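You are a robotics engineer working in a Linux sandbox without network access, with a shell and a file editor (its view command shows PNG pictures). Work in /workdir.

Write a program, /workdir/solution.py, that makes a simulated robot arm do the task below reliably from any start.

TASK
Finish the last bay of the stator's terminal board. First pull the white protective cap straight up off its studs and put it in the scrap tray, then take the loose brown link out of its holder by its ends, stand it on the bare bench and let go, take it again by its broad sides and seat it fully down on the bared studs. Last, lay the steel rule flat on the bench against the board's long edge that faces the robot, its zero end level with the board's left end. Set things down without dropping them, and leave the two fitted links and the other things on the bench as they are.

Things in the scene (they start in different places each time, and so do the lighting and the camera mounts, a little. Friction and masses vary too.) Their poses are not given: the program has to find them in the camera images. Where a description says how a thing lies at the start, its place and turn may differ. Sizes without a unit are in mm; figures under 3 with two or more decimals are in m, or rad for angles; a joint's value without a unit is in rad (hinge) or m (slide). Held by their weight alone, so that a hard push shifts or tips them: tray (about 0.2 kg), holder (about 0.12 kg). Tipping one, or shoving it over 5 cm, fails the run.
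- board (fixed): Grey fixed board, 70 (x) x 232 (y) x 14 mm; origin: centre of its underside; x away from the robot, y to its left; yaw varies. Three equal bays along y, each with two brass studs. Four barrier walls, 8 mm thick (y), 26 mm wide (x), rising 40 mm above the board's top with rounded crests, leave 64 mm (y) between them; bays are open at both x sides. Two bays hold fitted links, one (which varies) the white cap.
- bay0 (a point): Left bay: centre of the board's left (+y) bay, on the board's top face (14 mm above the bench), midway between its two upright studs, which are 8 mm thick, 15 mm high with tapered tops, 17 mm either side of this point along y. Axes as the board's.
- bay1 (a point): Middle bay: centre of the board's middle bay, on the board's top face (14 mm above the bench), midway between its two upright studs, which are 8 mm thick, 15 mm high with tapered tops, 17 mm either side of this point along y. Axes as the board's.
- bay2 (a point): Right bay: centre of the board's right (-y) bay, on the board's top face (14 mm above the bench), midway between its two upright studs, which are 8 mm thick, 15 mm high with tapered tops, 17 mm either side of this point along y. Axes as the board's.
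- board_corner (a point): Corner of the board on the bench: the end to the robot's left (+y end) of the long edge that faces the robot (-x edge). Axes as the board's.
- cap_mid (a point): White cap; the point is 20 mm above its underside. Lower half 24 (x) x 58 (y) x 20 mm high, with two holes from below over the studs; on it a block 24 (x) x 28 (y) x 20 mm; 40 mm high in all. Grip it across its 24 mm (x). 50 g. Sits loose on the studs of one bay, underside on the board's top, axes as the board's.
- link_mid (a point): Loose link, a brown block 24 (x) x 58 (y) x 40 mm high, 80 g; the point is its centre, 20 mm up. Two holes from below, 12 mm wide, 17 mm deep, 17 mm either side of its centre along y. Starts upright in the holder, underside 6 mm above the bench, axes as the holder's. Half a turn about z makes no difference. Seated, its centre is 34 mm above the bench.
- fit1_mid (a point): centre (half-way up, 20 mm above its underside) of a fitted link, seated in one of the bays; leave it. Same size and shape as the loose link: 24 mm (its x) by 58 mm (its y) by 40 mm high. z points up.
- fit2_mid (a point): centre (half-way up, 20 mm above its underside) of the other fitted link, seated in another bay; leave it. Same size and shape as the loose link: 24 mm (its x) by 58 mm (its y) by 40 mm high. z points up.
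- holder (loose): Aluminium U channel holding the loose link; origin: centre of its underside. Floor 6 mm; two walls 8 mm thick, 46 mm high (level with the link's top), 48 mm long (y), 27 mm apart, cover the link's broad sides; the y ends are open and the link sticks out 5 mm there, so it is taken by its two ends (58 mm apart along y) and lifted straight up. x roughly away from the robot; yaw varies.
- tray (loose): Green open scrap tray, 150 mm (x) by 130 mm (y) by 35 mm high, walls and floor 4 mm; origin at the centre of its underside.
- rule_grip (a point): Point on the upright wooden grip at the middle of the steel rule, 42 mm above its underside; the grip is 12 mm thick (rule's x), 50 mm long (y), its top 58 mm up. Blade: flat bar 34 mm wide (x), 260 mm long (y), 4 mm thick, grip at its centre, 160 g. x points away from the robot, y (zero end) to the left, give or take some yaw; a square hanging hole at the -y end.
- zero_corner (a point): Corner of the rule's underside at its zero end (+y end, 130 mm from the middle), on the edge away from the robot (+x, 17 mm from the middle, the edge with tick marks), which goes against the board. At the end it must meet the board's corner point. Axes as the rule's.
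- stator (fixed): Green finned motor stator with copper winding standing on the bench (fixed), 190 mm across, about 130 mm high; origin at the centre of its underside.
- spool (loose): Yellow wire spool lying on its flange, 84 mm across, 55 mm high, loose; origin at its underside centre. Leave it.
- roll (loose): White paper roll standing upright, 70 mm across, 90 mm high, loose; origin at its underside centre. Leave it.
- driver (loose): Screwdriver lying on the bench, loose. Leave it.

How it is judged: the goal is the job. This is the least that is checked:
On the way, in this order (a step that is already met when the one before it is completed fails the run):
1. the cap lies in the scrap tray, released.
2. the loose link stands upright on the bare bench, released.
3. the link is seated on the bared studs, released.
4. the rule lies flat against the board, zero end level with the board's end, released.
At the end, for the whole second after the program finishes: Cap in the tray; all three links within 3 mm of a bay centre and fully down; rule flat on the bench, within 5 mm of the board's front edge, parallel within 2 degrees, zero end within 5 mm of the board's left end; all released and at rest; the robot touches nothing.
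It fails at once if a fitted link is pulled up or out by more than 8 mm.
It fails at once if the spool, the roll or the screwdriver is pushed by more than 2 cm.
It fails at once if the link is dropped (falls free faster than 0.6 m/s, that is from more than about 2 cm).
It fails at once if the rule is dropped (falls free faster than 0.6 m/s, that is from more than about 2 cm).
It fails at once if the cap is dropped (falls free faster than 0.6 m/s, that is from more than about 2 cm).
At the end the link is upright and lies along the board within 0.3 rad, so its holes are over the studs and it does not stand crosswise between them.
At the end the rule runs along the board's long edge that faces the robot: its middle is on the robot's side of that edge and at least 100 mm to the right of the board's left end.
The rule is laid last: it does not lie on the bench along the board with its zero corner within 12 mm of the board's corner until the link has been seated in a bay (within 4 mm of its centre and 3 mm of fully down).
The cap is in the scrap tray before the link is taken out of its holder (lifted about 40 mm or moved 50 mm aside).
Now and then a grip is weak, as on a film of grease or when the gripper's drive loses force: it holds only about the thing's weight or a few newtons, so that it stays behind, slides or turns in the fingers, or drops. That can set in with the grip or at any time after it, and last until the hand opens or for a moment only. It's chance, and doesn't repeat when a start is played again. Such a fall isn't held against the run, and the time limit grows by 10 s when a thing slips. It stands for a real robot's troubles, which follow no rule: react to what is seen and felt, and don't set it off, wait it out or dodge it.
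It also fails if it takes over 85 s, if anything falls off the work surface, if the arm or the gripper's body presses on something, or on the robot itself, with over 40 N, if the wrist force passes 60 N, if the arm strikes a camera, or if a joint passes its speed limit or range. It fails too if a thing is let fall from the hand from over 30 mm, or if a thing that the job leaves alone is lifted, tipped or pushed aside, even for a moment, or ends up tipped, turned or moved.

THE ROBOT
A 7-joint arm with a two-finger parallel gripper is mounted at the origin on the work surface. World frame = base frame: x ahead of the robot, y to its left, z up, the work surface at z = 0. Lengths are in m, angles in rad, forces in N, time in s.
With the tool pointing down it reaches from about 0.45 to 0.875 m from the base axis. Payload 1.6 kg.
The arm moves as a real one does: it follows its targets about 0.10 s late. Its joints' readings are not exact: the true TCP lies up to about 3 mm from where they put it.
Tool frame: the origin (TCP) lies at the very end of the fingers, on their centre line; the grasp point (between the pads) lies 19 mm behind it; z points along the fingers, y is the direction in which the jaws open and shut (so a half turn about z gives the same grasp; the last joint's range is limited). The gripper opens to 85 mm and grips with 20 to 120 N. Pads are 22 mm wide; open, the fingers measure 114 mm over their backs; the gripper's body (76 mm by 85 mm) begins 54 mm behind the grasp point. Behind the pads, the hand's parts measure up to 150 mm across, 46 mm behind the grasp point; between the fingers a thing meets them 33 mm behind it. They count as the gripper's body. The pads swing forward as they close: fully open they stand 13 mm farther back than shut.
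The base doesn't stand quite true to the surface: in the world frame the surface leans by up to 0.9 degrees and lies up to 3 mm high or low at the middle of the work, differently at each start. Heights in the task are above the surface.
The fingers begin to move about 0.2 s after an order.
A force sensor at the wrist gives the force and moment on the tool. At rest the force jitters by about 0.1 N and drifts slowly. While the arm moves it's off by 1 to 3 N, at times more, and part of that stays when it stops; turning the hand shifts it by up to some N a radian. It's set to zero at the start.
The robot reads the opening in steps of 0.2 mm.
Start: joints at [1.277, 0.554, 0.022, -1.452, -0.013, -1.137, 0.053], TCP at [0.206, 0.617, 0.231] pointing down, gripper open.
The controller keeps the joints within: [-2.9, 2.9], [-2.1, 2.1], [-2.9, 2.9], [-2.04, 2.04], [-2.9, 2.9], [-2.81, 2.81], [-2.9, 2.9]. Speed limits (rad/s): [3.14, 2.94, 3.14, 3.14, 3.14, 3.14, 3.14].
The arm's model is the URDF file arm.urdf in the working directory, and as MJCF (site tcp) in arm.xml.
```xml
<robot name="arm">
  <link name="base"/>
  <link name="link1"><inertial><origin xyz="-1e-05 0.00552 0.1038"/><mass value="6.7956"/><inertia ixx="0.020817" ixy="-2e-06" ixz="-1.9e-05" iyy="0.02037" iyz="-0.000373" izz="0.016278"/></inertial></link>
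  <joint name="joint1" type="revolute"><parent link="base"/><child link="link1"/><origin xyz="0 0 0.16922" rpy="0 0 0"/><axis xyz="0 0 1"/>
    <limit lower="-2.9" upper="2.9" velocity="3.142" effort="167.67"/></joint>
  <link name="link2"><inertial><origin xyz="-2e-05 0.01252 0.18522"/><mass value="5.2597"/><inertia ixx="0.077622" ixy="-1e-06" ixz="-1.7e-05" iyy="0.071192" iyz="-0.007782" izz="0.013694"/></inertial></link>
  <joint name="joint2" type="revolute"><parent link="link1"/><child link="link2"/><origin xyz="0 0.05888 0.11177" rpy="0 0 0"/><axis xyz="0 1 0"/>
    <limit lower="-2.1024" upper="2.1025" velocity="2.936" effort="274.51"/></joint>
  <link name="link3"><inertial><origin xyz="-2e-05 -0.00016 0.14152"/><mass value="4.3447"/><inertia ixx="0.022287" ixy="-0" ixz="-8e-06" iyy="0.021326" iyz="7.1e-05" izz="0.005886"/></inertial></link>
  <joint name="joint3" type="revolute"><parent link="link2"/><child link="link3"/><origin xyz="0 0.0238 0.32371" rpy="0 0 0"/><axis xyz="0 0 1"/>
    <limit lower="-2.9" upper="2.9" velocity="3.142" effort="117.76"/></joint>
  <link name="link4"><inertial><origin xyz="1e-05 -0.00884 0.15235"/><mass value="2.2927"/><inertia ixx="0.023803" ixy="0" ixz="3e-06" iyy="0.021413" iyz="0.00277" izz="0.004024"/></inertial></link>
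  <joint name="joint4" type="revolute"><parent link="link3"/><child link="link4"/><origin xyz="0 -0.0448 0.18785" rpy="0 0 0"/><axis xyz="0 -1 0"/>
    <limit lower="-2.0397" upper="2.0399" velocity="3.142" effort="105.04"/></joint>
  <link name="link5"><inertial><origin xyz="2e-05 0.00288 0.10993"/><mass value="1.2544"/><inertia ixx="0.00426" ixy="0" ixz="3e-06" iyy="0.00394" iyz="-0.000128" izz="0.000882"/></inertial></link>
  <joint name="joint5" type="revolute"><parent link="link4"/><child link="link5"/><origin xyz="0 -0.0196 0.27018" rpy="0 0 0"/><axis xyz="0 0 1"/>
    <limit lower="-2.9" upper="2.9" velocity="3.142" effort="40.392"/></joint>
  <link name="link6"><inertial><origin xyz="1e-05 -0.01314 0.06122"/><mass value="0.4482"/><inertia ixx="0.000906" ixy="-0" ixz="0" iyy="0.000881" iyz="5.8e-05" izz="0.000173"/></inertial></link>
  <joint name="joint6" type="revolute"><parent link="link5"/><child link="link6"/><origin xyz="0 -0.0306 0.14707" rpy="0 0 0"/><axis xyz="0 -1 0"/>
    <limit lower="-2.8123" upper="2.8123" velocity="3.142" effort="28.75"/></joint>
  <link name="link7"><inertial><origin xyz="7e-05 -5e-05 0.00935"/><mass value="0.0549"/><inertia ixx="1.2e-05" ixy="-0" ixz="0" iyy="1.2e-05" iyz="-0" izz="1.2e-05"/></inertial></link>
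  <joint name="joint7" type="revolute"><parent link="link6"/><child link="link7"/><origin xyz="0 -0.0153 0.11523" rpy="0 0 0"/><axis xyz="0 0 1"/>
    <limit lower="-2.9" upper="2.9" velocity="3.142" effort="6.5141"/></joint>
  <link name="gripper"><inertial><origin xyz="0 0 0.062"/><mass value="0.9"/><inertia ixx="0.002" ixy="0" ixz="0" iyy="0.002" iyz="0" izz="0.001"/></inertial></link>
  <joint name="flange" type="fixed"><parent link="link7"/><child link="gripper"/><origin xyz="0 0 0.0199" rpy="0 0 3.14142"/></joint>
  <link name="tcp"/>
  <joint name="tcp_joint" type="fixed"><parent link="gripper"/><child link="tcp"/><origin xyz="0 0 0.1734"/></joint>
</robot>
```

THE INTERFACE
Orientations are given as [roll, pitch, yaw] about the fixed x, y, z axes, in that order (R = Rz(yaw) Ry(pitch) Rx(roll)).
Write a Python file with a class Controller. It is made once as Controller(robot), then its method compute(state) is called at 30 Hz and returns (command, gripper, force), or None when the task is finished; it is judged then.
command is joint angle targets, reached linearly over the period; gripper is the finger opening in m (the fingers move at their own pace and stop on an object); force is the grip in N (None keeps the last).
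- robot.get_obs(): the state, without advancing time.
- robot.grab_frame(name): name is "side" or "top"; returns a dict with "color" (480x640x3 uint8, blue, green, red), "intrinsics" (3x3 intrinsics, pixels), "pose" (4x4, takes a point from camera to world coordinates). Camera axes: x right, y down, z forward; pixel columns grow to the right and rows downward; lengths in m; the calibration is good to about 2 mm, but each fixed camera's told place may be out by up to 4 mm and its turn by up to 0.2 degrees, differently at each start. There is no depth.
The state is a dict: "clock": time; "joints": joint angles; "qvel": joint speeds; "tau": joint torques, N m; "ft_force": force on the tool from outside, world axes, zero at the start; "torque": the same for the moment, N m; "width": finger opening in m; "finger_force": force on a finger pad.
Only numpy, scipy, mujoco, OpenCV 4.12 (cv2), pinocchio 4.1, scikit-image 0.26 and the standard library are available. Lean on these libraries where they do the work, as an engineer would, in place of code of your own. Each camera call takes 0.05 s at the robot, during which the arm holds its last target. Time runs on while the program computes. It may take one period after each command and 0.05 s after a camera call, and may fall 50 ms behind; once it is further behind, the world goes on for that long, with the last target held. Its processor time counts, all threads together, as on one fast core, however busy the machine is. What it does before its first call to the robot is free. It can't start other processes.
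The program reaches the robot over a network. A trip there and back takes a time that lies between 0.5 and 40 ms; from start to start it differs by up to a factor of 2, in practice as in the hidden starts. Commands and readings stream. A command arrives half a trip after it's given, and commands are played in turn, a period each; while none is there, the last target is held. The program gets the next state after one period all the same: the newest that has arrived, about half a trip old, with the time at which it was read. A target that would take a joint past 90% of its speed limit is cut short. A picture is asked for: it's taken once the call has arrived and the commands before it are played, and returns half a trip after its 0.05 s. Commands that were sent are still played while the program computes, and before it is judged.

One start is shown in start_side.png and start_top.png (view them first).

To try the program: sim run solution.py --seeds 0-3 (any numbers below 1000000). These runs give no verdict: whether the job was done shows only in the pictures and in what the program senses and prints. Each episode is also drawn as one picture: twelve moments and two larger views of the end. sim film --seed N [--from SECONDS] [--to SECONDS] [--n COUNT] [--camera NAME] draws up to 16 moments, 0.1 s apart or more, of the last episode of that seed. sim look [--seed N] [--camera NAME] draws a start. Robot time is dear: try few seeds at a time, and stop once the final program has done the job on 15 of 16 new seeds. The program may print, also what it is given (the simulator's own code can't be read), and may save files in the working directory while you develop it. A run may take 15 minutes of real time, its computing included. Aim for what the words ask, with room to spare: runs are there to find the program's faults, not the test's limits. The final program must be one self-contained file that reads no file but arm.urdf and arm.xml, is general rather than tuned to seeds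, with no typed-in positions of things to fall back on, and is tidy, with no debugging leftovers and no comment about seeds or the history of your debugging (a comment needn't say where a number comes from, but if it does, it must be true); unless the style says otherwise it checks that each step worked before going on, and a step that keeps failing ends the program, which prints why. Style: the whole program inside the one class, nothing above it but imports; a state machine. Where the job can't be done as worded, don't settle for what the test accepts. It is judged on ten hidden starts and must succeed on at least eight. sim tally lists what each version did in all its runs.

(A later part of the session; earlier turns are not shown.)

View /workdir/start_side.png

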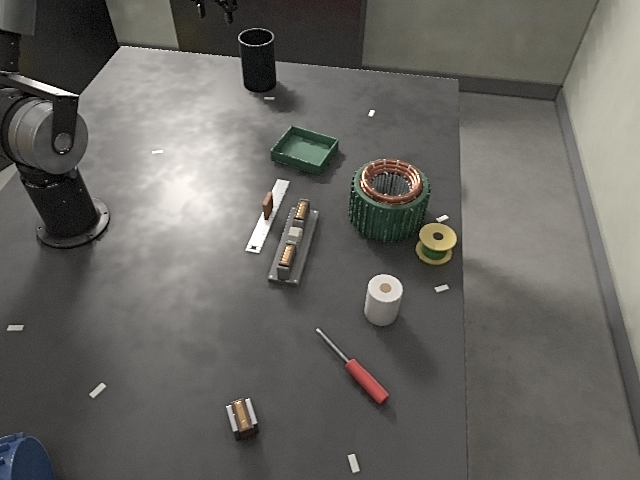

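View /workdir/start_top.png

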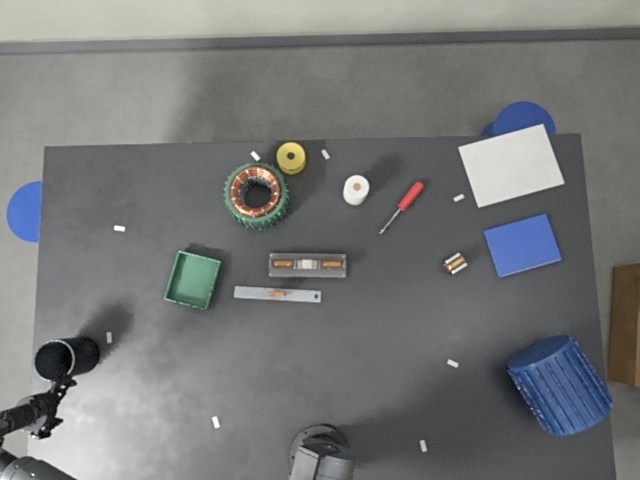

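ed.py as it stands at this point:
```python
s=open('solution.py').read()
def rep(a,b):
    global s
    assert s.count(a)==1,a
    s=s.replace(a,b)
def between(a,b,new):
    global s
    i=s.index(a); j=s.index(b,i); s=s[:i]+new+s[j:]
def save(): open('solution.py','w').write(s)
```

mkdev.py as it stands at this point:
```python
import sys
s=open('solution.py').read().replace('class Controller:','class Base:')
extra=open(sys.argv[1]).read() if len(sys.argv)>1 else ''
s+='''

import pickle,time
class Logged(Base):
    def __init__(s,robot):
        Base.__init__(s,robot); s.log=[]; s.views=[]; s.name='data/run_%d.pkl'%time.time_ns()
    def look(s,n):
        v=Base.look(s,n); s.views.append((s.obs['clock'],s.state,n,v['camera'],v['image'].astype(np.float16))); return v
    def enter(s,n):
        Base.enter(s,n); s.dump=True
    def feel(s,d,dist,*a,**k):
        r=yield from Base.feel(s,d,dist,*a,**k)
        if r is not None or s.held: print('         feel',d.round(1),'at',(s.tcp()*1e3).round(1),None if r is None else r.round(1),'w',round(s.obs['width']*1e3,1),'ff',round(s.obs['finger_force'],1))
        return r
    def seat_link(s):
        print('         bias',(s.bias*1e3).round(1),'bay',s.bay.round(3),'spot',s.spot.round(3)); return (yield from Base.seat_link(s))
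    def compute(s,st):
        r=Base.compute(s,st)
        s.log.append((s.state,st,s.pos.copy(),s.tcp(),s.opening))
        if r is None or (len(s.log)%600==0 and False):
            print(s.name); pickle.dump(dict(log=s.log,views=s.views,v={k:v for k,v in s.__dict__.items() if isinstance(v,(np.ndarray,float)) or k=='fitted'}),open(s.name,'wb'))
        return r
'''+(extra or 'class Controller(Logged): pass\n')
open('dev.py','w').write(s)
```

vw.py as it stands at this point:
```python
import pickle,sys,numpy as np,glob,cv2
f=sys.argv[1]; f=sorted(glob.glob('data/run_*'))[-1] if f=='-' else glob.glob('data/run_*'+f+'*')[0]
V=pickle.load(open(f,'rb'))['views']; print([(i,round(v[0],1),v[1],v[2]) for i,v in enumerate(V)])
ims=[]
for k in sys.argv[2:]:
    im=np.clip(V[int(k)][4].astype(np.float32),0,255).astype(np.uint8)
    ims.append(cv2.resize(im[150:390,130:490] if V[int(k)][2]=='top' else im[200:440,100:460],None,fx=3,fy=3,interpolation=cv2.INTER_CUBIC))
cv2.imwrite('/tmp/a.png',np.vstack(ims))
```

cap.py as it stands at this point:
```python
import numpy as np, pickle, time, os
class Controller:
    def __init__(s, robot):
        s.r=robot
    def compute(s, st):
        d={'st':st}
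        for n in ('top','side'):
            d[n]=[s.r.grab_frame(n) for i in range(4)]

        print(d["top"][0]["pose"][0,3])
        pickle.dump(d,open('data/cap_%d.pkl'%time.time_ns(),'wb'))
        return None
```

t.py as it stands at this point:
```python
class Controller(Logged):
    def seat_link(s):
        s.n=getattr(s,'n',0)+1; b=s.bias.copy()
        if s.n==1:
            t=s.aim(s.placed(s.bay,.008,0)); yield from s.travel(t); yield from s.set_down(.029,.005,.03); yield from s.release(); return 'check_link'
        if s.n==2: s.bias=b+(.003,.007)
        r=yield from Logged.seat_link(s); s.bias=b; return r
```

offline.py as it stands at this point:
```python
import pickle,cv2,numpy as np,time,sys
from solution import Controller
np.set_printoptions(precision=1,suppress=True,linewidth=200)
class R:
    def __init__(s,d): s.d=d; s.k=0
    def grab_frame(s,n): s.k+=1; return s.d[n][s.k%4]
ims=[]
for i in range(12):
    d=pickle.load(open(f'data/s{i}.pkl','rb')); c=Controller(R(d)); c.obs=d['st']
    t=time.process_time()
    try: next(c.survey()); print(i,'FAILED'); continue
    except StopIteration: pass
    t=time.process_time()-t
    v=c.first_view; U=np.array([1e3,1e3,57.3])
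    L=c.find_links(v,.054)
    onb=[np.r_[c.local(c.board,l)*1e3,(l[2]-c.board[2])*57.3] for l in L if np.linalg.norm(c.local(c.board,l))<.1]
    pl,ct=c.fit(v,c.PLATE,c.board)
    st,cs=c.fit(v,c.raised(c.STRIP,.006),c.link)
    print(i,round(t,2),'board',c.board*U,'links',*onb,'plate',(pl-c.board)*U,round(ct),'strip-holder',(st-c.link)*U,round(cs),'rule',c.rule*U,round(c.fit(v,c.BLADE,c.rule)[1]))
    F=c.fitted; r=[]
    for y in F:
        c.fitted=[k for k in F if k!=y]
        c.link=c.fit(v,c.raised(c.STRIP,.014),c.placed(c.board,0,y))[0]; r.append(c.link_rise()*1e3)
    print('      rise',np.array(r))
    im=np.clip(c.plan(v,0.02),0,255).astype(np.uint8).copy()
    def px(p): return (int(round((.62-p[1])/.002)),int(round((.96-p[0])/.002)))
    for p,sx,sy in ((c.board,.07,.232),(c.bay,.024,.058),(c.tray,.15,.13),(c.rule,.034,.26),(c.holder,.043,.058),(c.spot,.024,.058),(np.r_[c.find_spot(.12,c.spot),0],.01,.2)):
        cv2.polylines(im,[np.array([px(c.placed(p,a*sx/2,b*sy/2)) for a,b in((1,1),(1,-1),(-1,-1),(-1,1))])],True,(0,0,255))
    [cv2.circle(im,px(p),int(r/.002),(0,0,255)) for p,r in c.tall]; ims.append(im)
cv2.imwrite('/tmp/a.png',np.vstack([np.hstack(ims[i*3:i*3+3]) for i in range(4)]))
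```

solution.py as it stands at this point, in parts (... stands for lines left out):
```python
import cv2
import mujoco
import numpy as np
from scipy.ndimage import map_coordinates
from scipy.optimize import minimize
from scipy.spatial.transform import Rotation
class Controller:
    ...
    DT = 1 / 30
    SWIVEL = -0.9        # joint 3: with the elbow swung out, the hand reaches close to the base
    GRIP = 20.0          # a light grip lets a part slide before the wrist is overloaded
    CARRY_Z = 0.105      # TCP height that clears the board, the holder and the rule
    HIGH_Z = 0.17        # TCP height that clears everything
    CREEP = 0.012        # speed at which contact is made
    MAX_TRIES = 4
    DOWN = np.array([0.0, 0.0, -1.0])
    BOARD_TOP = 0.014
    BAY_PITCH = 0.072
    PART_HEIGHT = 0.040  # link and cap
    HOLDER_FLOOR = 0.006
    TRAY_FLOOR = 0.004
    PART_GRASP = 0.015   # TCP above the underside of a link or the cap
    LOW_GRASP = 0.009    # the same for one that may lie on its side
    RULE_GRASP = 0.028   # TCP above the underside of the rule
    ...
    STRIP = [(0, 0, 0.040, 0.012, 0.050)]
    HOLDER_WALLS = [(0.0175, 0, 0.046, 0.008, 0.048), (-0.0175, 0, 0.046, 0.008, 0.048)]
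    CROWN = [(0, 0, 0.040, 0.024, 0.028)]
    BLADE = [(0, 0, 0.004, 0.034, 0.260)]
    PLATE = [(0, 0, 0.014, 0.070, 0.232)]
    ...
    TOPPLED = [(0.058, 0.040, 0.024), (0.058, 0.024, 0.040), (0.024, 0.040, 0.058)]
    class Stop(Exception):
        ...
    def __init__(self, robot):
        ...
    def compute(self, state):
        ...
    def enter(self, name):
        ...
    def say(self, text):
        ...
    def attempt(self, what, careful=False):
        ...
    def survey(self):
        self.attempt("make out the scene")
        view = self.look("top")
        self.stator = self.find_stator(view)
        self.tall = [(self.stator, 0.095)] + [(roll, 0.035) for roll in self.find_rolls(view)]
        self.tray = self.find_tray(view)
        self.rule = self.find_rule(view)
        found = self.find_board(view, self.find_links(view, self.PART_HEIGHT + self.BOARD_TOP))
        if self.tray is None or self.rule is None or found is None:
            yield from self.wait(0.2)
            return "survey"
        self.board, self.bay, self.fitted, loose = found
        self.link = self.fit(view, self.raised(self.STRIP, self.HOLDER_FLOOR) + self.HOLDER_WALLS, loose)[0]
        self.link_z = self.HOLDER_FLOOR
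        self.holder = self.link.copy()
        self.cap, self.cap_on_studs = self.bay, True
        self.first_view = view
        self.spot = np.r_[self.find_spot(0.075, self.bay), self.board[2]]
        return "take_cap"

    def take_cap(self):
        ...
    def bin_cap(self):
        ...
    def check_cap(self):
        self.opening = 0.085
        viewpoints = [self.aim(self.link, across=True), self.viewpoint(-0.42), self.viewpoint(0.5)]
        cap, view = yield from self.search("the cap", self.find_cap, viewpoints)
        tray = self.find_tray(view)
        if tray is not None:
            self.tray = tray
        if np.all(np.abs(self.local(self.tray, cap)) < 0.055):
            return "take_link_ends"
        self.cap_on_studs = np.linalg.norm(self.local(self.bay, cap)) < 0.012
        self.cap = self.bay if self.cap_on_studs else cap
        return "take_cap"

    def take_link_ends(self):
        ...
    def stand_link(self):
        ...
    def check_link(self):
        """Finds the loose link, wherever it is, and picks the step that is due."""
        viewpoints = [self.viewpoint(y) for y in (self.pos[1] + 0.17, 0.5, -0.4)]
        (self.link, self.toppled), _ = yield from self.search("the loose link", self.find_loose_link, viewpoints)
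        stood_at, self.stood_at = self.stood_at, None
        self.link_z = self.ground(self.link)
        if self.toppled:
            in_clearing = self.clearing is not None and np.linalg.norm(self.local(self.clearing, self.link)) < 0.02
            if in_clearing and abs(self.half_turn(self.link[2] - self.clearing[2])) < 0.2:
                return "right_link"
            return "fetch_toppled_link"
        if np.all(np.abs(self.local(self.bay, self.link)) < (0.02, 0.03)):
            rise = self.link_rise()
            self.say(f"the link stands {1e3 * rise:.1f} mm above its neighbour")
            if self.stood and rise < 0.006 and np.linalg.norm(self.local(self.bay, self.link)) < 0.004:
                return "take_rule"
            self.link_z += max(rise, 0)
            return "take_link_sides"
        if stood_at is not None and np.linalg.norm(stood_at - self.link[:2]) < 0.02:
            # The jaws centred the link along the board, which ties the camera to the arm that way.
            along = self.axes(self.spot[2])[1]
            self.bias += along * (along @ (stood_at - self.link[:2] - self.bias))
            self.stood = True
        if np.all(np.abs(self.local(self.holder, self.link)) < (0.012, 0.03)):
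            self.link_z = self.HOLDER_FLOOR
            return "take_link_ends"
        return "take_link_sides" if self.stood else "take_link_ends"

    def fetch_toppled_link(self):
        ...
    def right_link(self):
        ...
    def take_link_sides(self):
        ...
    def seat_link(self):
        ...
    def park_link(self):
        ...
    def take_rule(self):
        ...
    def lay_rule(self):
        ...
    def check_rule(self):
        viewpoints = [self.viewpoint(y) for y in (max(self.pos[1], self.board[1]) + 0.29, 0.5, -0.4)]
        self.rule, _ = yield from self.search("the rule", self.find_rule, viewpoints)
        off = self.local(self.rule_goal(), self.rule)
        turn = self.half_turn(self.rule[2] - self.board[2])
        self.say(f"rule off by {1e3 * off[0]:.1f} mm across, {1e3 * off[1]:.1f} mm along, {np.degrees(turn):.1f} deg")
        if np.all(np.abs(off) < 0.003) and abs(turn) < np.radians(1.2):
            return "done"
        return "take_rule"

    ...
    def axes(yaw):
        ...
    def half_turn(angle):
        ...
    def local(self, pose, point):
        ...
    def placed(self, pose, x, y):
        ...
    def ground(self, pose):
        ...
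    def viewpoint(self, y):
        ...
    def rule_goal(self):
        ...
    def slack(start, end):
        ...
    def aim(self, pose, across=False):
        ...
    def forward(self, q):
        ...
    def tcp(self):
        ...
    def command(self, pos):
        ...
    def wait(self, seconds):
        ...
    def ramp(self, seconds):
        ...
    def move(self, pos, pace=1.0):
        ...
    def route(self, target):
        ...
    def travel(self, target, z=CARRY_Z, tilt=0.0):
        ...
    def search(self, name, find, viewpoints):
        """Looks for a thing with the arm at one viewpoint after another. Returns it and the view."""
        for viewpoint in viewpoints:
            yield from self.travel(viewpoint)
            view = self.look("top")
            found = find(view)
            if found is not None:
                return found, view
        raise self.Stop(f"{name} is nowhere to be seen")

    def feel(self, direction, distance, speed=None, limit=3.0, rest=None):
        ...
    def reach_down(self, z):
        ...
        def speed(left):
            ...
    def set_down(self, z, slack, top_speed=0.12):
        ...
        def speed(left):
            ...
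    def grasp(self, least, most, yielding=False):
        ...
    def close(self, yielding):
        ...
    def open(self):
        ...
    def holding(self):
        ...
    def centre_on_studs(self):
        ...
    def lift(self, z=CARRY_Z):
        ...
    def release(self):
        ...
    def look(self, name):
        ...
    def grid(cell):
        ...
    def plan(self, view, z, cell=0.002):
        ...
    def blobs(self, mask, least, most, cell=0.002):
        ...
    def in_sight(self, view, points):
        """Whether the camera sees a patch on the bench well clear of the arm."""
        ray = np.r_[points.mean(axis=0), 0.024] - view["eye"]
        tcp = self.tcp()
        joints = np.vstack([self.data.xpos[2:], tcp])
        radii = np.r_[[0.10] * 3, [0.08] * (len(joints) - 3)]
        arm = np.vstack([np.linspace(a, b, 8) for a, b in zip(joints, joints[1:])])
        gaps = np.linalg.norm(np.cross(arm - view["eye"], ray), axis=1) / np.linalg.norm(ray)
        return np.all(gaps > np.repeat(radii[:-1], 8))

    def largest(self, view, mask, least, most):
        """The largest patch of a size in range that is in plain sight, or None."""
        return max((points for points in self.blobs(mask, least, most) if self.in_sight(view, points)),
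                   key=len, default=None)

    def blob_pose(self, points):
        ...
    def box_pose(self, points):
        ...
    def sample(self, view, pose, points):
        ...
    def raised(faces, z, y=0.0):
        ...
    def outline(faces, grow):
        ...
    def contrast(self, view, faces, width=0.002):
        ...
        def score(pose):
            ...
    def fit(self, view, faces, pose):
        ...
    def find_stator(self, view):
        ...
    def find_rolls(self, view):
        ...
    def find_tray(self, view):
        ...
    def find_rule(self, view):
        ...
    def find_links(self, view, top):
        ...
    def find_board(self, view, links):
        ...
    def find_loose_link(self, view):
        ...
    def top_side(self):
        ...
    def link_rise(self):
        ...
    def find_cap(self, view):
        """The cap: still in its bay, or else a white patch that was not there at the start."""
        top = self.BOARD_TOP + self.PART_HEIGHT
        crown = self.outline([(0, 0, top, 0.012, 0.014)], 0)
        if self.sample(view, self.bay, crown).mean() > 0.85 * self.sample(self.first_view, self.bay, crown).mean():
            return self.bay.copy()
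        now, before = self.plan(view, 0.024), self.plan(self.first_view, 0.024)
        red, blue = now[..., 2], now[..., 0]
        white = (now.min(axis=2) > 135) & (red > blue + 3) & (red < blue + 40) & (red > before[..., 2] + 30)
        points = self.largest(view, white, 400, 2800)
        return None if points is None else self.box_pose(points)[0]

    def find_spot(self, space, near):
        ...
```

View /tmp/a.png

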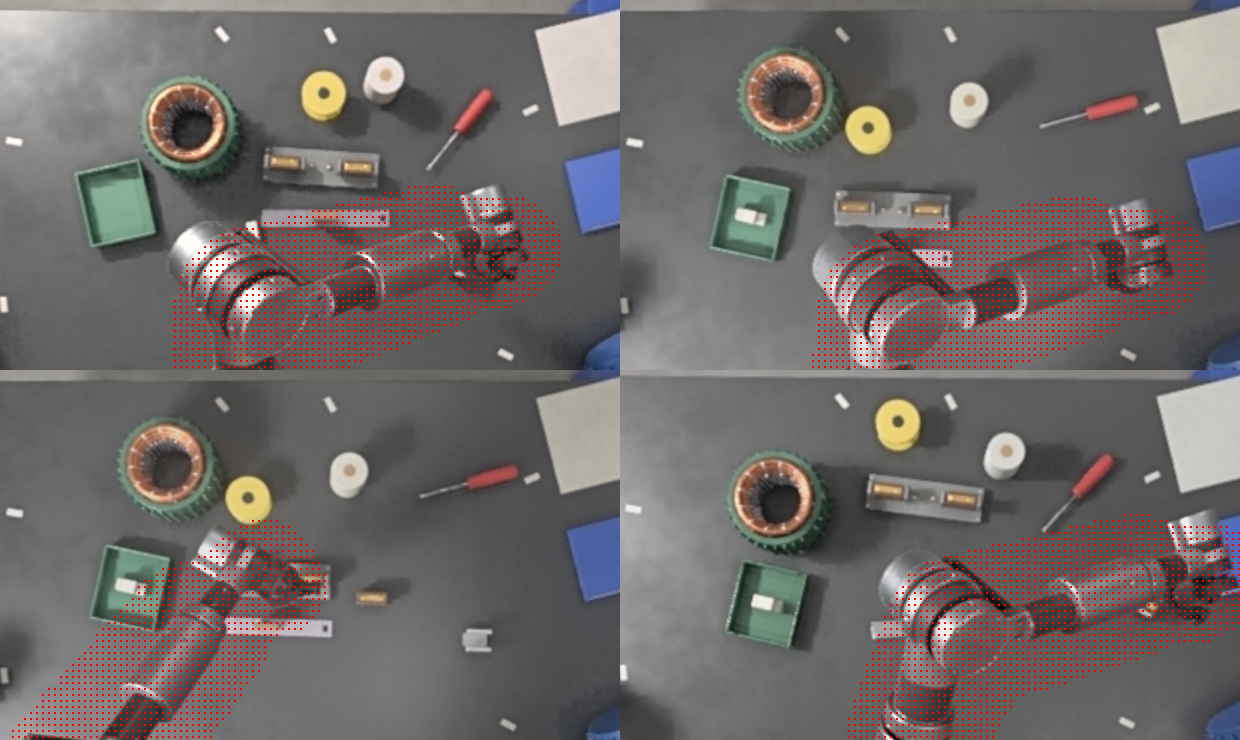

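```bash
cd /workdir; python - <<'E'
from ed import *
between("        tcp = self.tcp()\n        joints","    def largest",'''        tcp = self.tcp()
        joints = np.vstack([self.data.xpos[2:], tcp])    # from the shoulder on
        girths = [0.11, 0.125, 0.10, 0.09, 0.08, 0.08, 0.08]
        for start, end, girth in zip(joints, joints[1:], girths):
            gaps = np.linalg.norm(np.cross(np.linspace(start, end, 8) - view["eye"], ray), axis=1)
            if gaps.min() < girth * np.linalg.norm(ray):
                return False
        return True

''')
rep('''        if self.sample(view, self.bay, crown).mean() > 0.85 * self.sample(self.first_view, self.bay, crown).mean():
''','''        now, before = (self.sample(v, self.bay, crown).mean() for v in (view, self.first_view))
        if now > 0.85 * before and self.in_sight(view, self.bay[None, :2]):
''')
rep('''        cap, view = yield from self.search("the cap", self.find_cap, viewpoints)
        tray = self.find_tray(view)
        if tray is not None:
            self.tray = tray
''','''        cap = yield from self.search("the cap", self.find_cap, viewpoints)
''')
rep("(self.link, self.toppled), _ =","self.link, self.toppled =")
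rep("self.rule, _ = yield","self.rule = yield")
rep("""            view = self.look("top")
            found = find(view)
            if found is not None:
                return found, view""","""            found = find(self.look("top"))
            if found is not None:
                return found""")
rep(" Returns it and the view.","")
save()
E
cat > mk.sh <<'EE'
mk(){ cat > t.py <<E
class Controller(Logged):
    def compute(s,st):
        r=Logged.compute(s,st)
        if s.state=='$1' and r:
            s.k=getattr(s,'k',0)+1
            if $2<=s.k<$2+6: return r[0],$3,r[2]
        if s.state=='$5': return None
        return r
    def find_loose_link(s,v):
        r=Logged.find_loose_link(s,v); print('   link',r); return r
    def find_cap(s,v):
        r=Logged.find_cap(s,v); print('   cap',r); return r
E
python mkdev.py t.py; cp dev.py $4; }
EE
. ./mk.sh; mk bin_cap 12 .04 dB.py take_link_ends
cat > t.py <<'E'
class Controller(Logged):
    def seat_link(s):
        s.n=getattr(s,'n',0)+1; b=s.bias.copy()
        if s.n==1:
            t=s.aim(s.placed(s.bay,.0,0)); t[2]+=.45; yield from s.travel(t); yield from s.set_down(.029,.005,.03); yield from s.release(); return 'check_link'
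        if s.n==2: s.bias=b+(.003,.007)
        r=yield from Logged.seat_link(s); s.bias=b; return r
    def take_rule(s):
        yield
        return 'done'
E
python mkdev.py t.py; cp dev.py dD.py
sim run dB.py --seeds 4-5; sim run dD.py --seeds 8
```

```text
seed 4: ran (31.87 s, 0.06 s of it while the program computed)
  peaks (forces smoothed over 0.04 s; joint_speed as a share of its limit): {'wrist_N': 8.48, 'joint_speed': 0.59}
  printed:
      0.0 s  take_cap
             feel [ 1.  -0.1  0. ] at [675.4   5.   33.2] [-4.2  2.3  0. ] w 23.6 ff 20.0
             feel [-1.   0.1 -0. ] at [671.3   6.6  33.9] [ 3.8 -2.3 -1.2] w 23.6 ff 19.7
      9.5 s  bin_cap
     11.3 s  the thing has slipped out of the fingers
     12.0 s  check_cap
       cap None
       cap [0.47655979 0.146929   0.94531157]
     15.7 s  take_cap
     23.4 s  bin_cap
             feel [ 0.  0. -1.] at [545.  406.3  12.2] [-0.9  1.   7.4] w 39.6 ff 21.1
     28.5 s  check_cap
       cap [ 0.54813111  0.41044262 -0.09065805]
     30.4 s  take_link_ends
seed 5: ran (54.33 s, 0.06 s of it while the program computed)
  peaks (forces smoothed over 0.04 s; joint_speed as a share of its limit): {'wrist_N': 45.44, 'joint_speed': 0.61}
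  printed:
      0.0 s  take_cap
             feel [ 1.  -0.1  0. ] at [629.  -21.4  32.1] [-4.1  2.2 -0.3] w 23.6 ff 20.0
             feel [-1.   0.1 -0. ] at [624.7 -20.2  32.6] [ 3.  -0.6 -0.8] w 23.6 ff 20.0
      9.0 s  bin_cap
     10.8 s  the thing has slipped out of the fingers
     11.5 s  check_cap
       cap [ 0.60300004 -0.039       0.        ]
     13.9 s  take_cap
     22.0 s  the fingers closed to 3.2 mm, which does not fit
     22.9 s  check_cap
       cap [ 0.60300004 -0.045       0.        ]
     24.9 s  take_cap
     33.2 s  the thing has slipped out of the fingers
     33.9 s  check_cap
       cap None
       cap [ 0.52679998  0.11440002 -1.10714957]
     37.3 s  take_cap
     45.0 s  bin_cap
             feel [ 0.  0. -1.] at [550.7 387.6  15.6] [-1.   0.8  7.7] w 40.3 ff 19.1
     50.5 s  check_cap
       cap [0.55335808 0.39054906 0.20749579]
     52.9 s  take_link_ends
seed 4 drawn, picture: /workdir/pics/film_30_4.png
seed 5 drawn, picture: /workdir/pics/film_30_5.png
2 run
seed 8: stopped at 95.01 s: out of time (95.01 s, 0.05 s of it while the program computed)
  peaks (forces smoothed over 0.04 s; joint_speed as a share of its limit): {'wrist_N': 24.63, 'joint_speed': 0.6}
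  printed:
      0.0 s  take_cap
             feel [1.  0.1 0. ] at [535.3  90.   32.3] [-4.1  0.6 -0.4] w 23.6 ff 19.9
             feel [-1.  -0.1 -0. ] at [530.9  90.6  32.9] [ 3.7 -0.9 -0.4] w 23.6 ff 19.8
      9.1 s  bin_cap
             feel [ 0.  0. -1.] at [404.4 389.8  19.6] [-0.6  0.6  7.7] w 23.6 ff 21.1
     14.1 s  check_cap
     15.9 s  take_link_ends
     19.8 s  stand_link
             feel [ 0.  0. -1.] at [ 519.9 -148.    15.3] [-0.2  2.1 18.5] w 57.6 ff 23.4
     25.8 s  check_link
     26.8 s  take_link_sides
     31.8 s  seat_link
             feel [ 0.  0. -1.] at [533.6  93.8  43.7] [0.  0.7 4.5] w 23.6 ff 22.3
     36.6 s  check_link
     37.6 s  fetch_toppled_link
             feel [ 0.  0. -1.] at [ 367.  -288.4   14.1] [ 0.8  1.3 11.5] w 57.6 ff 22.8
     50.4 s  check_link
     51.5 s  right_link
             feel [ 0.  0. -1.] at [ 364.3 -290.2   15.9] [-0.3 -1.2  9.9] w 57.5 ff 23.1
     62.0 s  check_link
     63.5 s  right_link
             feel [ 0.  0. -1.] at [ 358.  -297.2   18.9] [-0.3 -0.6  9.1] w 57.5 ff 22.1
     75.7 s  check_link
     77.2 s  take_link_sides
     84.7 s  seat_link
             bias [ 2.3 11.5] bay [0.533 0.09  0.085] spot [ 0.52  -0.148  0.085]
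             feel [ 0.  0. -1.] at [536.4 100.8  68.5] [ 0.8 -0.2  3. ] w 23.5 ff 29.2
     88.6 s  the link is blocked 40 mm above its seat
             feel [ 0.  0. -1.] at [536.1  97.3  65.7] [ 0.7 -7.3  2.6] w 23.5 ff 29.1
     90.1 s  the link is blocked 37 mm above its seat
             feel [ 0.  0. -1.] at [535.5  95.8  43.3] [-5.7 -4.6  3.3] w 23.5 ff 29.2
     92.3 s  the link is blocked 14 mm above its seat
             feel [ 0.  0. -1.] at [534.3  95.2  31. ] [-4.9 -0.3 14.3] w 23.5 ff 30.7
seed 8 drawn, picture: /workdir/pics/film_31_8.png
1 run
```

```bash
cd /workdir; for f in $(ls -t data/run_* | head -3); do python vw.py ${f:13:12} 0 | cut -c1-200; echo $f; done; f=$(for f in $(ls -t data/run_* | head -3); do python vw.py ${f:13:12} 0 | grep -q "37.3" && echo ${f:13:12}; done); echo $f > /tmp/f; python vw.py $f 0 1
```

View /tmp/a.png

```text
[(0, 0.0, 'survey', 'top'), (1, 16.9, 'check_cap', 'top'), (2, 26.5, 'check_link', 'top'), (3, 37.3, 'check_link', 'top'), (4, 37.3, 'check_link', 'side'), (5, 48.8, 'check_rule', 'top')]
data/run_1799223491737981760.pkl
[(0, 0.0, 'survey', 'top'), (1, 17.1, 'check_cap', 'top'), (2, 26.5, 'check_link', 'top'), (3, 37.9, 'check_link', 'top'), (4, 37.9, 'check_link', 'side'), (5, 46.2, 'check_rule', 'top'), (6, 60.7, 'c
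data/run_1799223414076002762.pkl
[(0, 0.0, 'survey', 'top'), (1, 13.9, 'check_cap', 'top'), (2, 24.4, 'check_cap', 'top'), (3, 34.9, 'check_cap', 'top'), (4, 45.3, 'check_cap', 'top')]
data/run_1799223369953499563.pkl
[(0, 0.0, 'survey', 'top'), (1, 16.9, 'check_cap', 'top'), (2, 26.5, 'check_link', 'top'), (3, 37.3, 'check_link', 'top'), (4, 37.3, 'check_link', 'side'), (5, 48.8, 'check_rule', 'top')]
```

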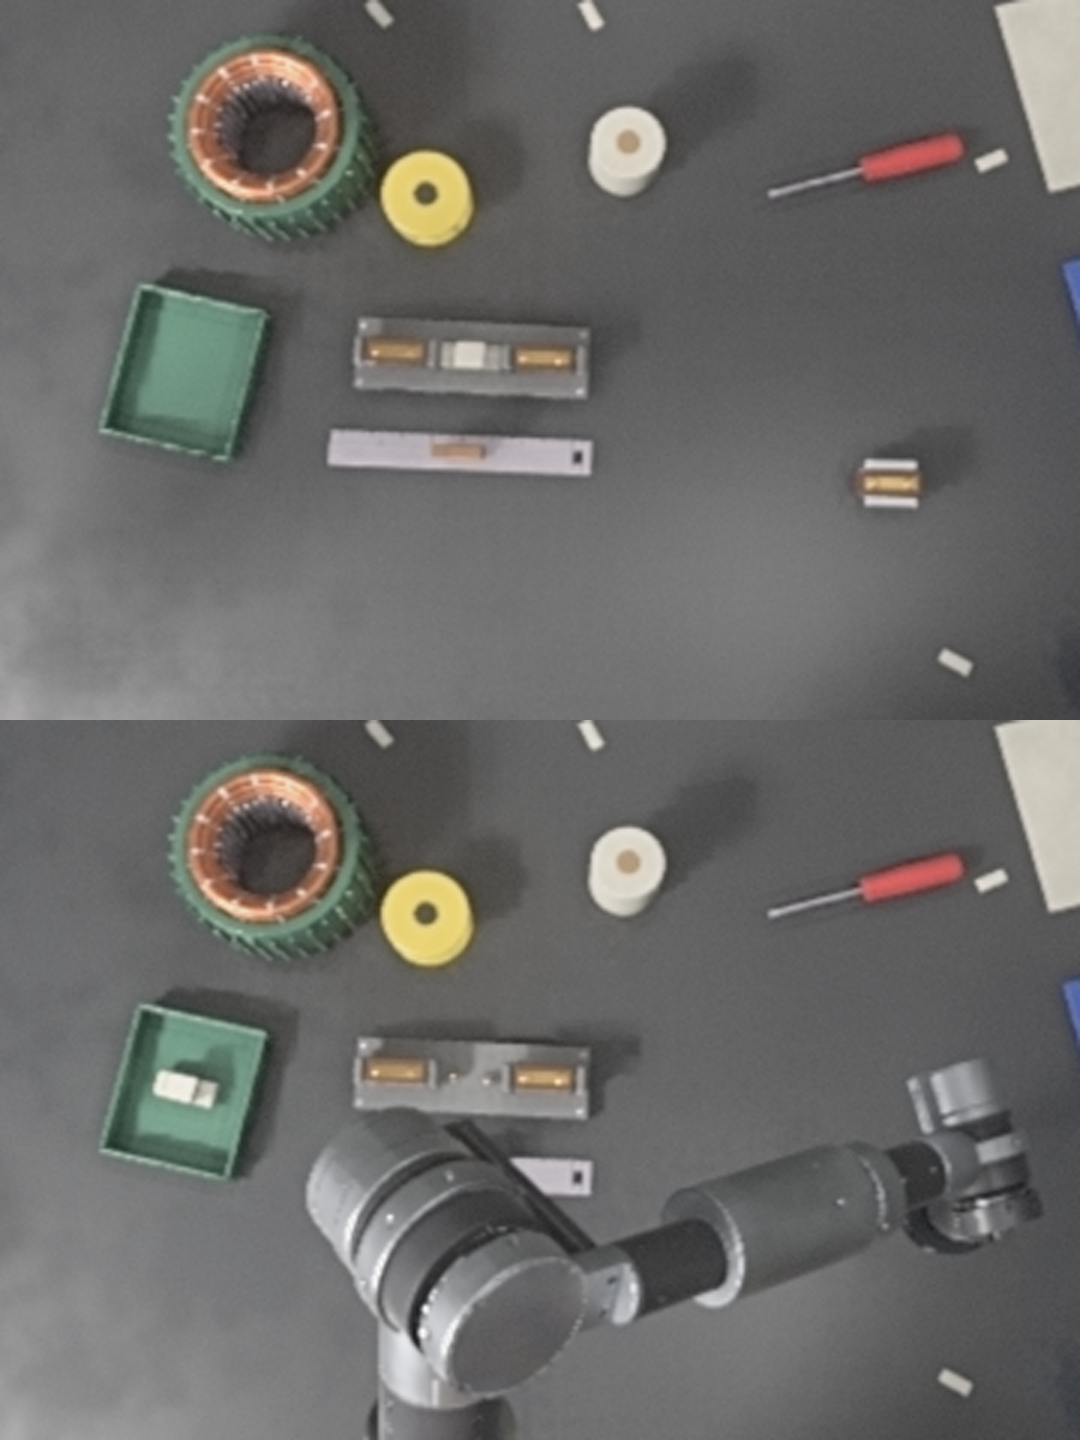

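```bash
cd /workdir; cat > capst.py <<'E'
import pickle,glob,numpy as np,cv2
from solution import Controller
c=Controller(None)
for f in sorted(glob.glob('data/run_*')):
    D=pickle.load(open(f,'rb'))
    mk=lambda v:dict(camera=v[3],image=v[4].astype(np.float32),bright=v[4].astype(np.float32)[...,1:].mean(2),eye=-np.linalg.solve(v[3][:,:3],v[3][:,3]))
    c.first_view=mk(D['views'][0]); c.bay=D['v']['bay']
    ref=c.sample(c.first_view,c.bay,c.outline([(0,0,.054,.012,.014)],0)).mean()
    for v in [v for v in D['views'] if v[1]=='check_cap'][:1]:
        view=mk(v); c.obs=[l[1] for l in D['log'] if l[1]['clock']==v[0]][0]
        now,before=c.plan(view,.024),c.plan(c.first_view,.024); red,blue=now[...,2],now[...,0]
        white=(now.min(2)>135)&(red>blue+3)&(red<blue+40)&(red>before[...,2]+30)
        out=[]
        for p in c.blobs(white,250,4000):
            if c.in_sight(view,p):
                px=now[np.round((.96-p[:,0])/.002).astype(int),np.round((.62-p[:,1])/.002).astype(int)]
                out.append((p.mean(0).round(2).tolist(),len(p)*4,np.median(px,0).round().tolist()))
        print(f[-12:-4],round(ref),out)
E
python capst.py
```

```text
87241845 223 [([0.49, 0.48], 1016, [226.0, 229.0, 232.0])]
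74767650 218 [([0.55, 0.42], 1004, [219.0, 228.0, 229.0])]
69264368 232 [([0.5, 0.34], 1092, [222.0, 235.0, 235.0])]
83714858 227 [([0.47, 0.44], 1572, [193.0, 207.0, 207.0])]
14845450 217 []
27932058 232 [([0.5, 0.34], 1112, [223.0, 236.0, 235.0])]
16223860 232 [([0.5, 0.34], 1120, [223.0, 236.0, 236.0])]
53499563 237 [([0.6, -0.04], 408, [150.0, 153.0, 154.0])]
76002762 229 [([0.44, 0.46], 1016, [225.0, 233.0, 237.0])]
37981760 209 [([0.53, 0.36], 1364, [216.0, 228.0, 226.0])]
```

```bash
cd /workdir; python - <<'E'
from ed import *
between("        now, before = (self.sample(v, self.bay","        points = self.largest(view, white",'''        level = 0.78 * self.sample(self.first_view, self.bay, crown).mean()
        if self.sample(view, self.bay, crown).mean() > level and self.in_sight(view, self.bay[None, :2]):
            return self.bay
        now, before = (self.plan(v, 0.024).mean(axis=2) for v in (view, self.first_view))
        white = (now > level) & (now > before + 25)
''')
save()
E
for s in $(seq 12 35); do sim run cap.py --seeds $s >/dev/null; mv data/cap_*.pkl data/s$s.pkl; done
sed -i 's/for i in range(12):/for i in range(12,36):/; s/ims\[i\*3:i\*3+3\]) for i in range(4)/ims[i*4:i*4+4]) for i in range(6)/; s/print(i,.FAILED.); continue/print(i,"FAILED"); ims.append(ims[0]*0); continue/' offline.py; OMP_NUM_THREADS=1 python offline.py | paste - -
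```

View /tmp/a.png

```text
12 0.11 board [669.6 -52.1  -5.8] links [-0.1  0.3 -2.2] [ -0.5 -72.3  -1.3] plate [ 0.1 -0.6  0. ] 42 strip-holder [ 0.2 -0.3 -0.7] 54 rule [524.4 -36.1   6.2] 68	      rise [-0.5 -0. ]
13 0.11 board [641.1  35.4  -4.2] links [0.1 1.5 1.6] [ -0.  -71.8  -0.6] plate [0.  0.5 0. ] 40 strip-holder [-0.1  0.1 -0.2] 51 rule [475.4   5.5   1.2] 66	      rise [-1. -1.]
14 0.11 board [684.7 -67.7   6.3] links [ -0.2 -70.9   0.1] [-0.3 72.1  0.1] plate [ 0.3 -1.7  0. ] 42 strip-holder [-0.2  0.2 -1. ] 49 rule [545.1 -52.3   6. ] 57	      rise [-0.  -1.5]
15 0.11 board [662.3 119.7  -7.8] links [ 0.3 72.1  0.9] [ -0.1 -71.2   0.3] plate [0.2 1.7 0.1] 29 strip-holder [ 0.4 -0.1  1.4] 46 rule [481.1 -70.5  -5.8] 63	      rise [-1.5 -0. ]
16 0.1 board [663.7 -89.1  -2.7] links [-0.3  0.2  1.2] [  0.4 -72.3  -1.5] plate [-0.1 -0.9  0.1] 39 strip-holder [-0.1  0.2  0.3] 58 rule [ 485.2 -141.2    3.9] 59	      rise [ 0.5 -0.5]
17 0.1 board [677.6 -43.7  -2.4] links [ 0.3 72.5  1.6] [ 0.4 -0.5 -0.2] plate [-0.3 -0.1  0. ] 38 strip-holder [ 0.1  0.1 -0.7] 53 rule [486.5 -60.1   1.4] 48	      rise [-0.5  0.5]
18 0.1 board [533.  141.4  -7.2] links [-0.2 72.4 -0.3] [-0.2  0.7 -0.6] plate [0.4 2.1 0. ] 35 strip-holder [ 0.  -0.5 -0.5] 50 rule [ 496.9 -135.7   -2.4] 58	      rise [-1.5  0.5]
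19 0.11 board [521.3 -48.9  -7.5] links [-0.3  0.2 -0.2] [ -0.5 -70.6   0.8] plate [ 0.2 -0.1  0. ] 45 strip-holder [-0.5 -0.3 -0.2] 51 rule [428.3 -81.8  -7.4] 62	      rise [-2.5  0.5]
20 0.11 board [606.9 -99.    0.2] links [ -0.9 -72.2   0. ] [-0.7 72.   0. ] plate [ 0.2 -3.7  0. ] 46 strip-holder [-0.1  0.2 -0.1] 40 rule [ 462.6 -160.5   -5.4] 67	      rise [ 1.5 -1.5]
21 0.1 board [575.2 128.3  -7.2] links [ 0.2 72.7  0. ] [ 0.2  0.  -0.2] plate [0.1 1.5 0.1] 40 strip-holder [-0.4 -0.6  0.3] 51 rule [417.5 131.3   5.1] 62	      rise [ 0.5 -1. ]
22 0.11 board [702.4 -41.3   2.5] links [  0.4 -72.2   0.4] [ 0.3 71.6  1.1] plate [-0.4 -0.7 -0. ] 42 strip-holder [-0.2 -0.2  0.4] 57 rule [482.5 -63.4   4.6] 65	      rise [ 1. -0.]
23 0.1 board [530.4  47.4  -6.9] links [-0.2 72.6  1. ] [-0.1  0.8  0.9] plate [ 0.  -0.1  0. ] 45 strip-holder [-0.5 -1.  -0.1] 39 rule [421.8  32.8   2.9] 65	      rise [-1. -1.]
24 0.12 board [527.6  90.8   0.1] links [-0.7  0.3 -0.2] [ -0.1 -70.1   1. ] plate [0.2 1.  0. ] 47 strip-holder [-0.  -0.4  0. ] 39 rule [436.4  81.6  -4.3] 74	      rise [-3. -0.]
25 0.12 board [ 673.7 -137.    -1.9] links [ 0.8 72.1 -2.3] [  0.1 -71.9   0.5] plate [-0.2 -1.3  0. ] 36 strip-holder [-0.1 -0.1  0.2] 48 rule [ 546.6 -102.3    4.1] 50	      rise [ 0.5 -0.5]
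26 0.11 board [622.6 -11.    3.5] links [-0.3  0.4 -2.2] [-0.3 72.4 -2.3] plate [ 0.3 -2.  -0. ] 44 strip-holder [ 0.3 -0.3  0.2] 39 rule [460.  -49.5   2.8] 55	      rise [-0.5 -1. ]
27 0.12 board [596.6  85.8  -3. ] links [ 0.  -0.2 -0.4] [  0.1 -71.6   0.6] plate [ 0.1  1.5 -0.1] 44 strip-holder [-0.1 -0.4 -0.2] 60 rule [465.8  96.7   9.2] 72	      rise [-1.5  1. ]
28 0.13 board [542.3  59.2  -7.8] links [-0.  72.8 -0.1] [ 0.1  0.8 -1. ] plate [0.2 1.  0. ] 42 strip-holder [-0.4  1.4  0.2] 42 rule [435.6  57.3  -3.4] 68	      rise [-1.5 -1. ]
29 0.12 board [527.6  90.5  -3.9] links [-0.2 73.1  0. ] [-0.5  1.4  0.1] plate [0.2 0.1 0. ] 45 strip-holder [ 0.1 -0.2 -0.7] 52 rule [435.4  99.  -10.3] 65	      rise [-0.  -2.5]
30 0.13 board [568.7 -87.6   1.7] links [ -0.4 -72.5  -0.1] [-0.7  0.2 -1.9] plate [ 0.3 -0.9 -0. ] 39 strip-holder [ 0.1 -0.2 -0.6] 50 rule [464.7 -57.1  -0.4] 67	      rise [ 1. -1.]
31 0.13 board [657.1 -47.2  -0.6] links [-0.4 71.9 -0.1] [-0.5  0.5  1.8] plate [ 0.3 -2.2  0.1] 51 strip-holder [-0.1 -0.8  0.7] 48 rule [451.1 -46.2 -10.6] 71	      rise [-1.   0.5]
32 0.12 board [554.4 100.3  -2.9] links [-0.4 73.2 -0. ] [  0.  -69.6   1.3] plate [ 0.4  2.1 -0.2] 46 strip-holder [-0.2  1.5  0.3] 45 rule [444.3  92.3 -10.4] 70	      rise [-3. -1.]
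33 0.12 board [572.3 -54.5  -4.3] links [ 0.4 72.3  0.6] [ 0.6 -0.3  0.5] plate [-0.3 -1.1 -0. ] 48 strip-holder [-0.3  0.6  0.6] 53 rule [456.6 -92.8  -4.8] 57	      rise [ 1.  -0.5]
34 0.14 board [505.    0.6   2.8] links [  0.3 -72.1  -0.3] [ 0.6 73.  -0.2] plate [-0.1  0.   0. ] 38 strip-holder [-0.3 -1.7  1.3] 52 rule [423.  -46.    2.4] 53	      rise [ 0.5 -1. ]
35 0.13 board [512.7 117.4   7.7] links [ -0.3 -72.   -0.4] [-0.1  0.9 -0.7] plate [-0.1  1.2  0. ] 35 strip-holder [ 0.1 -0.8  0.1] 42 rule [413.9 131.6   5.7] 57	      rise [-0. -1.]
```

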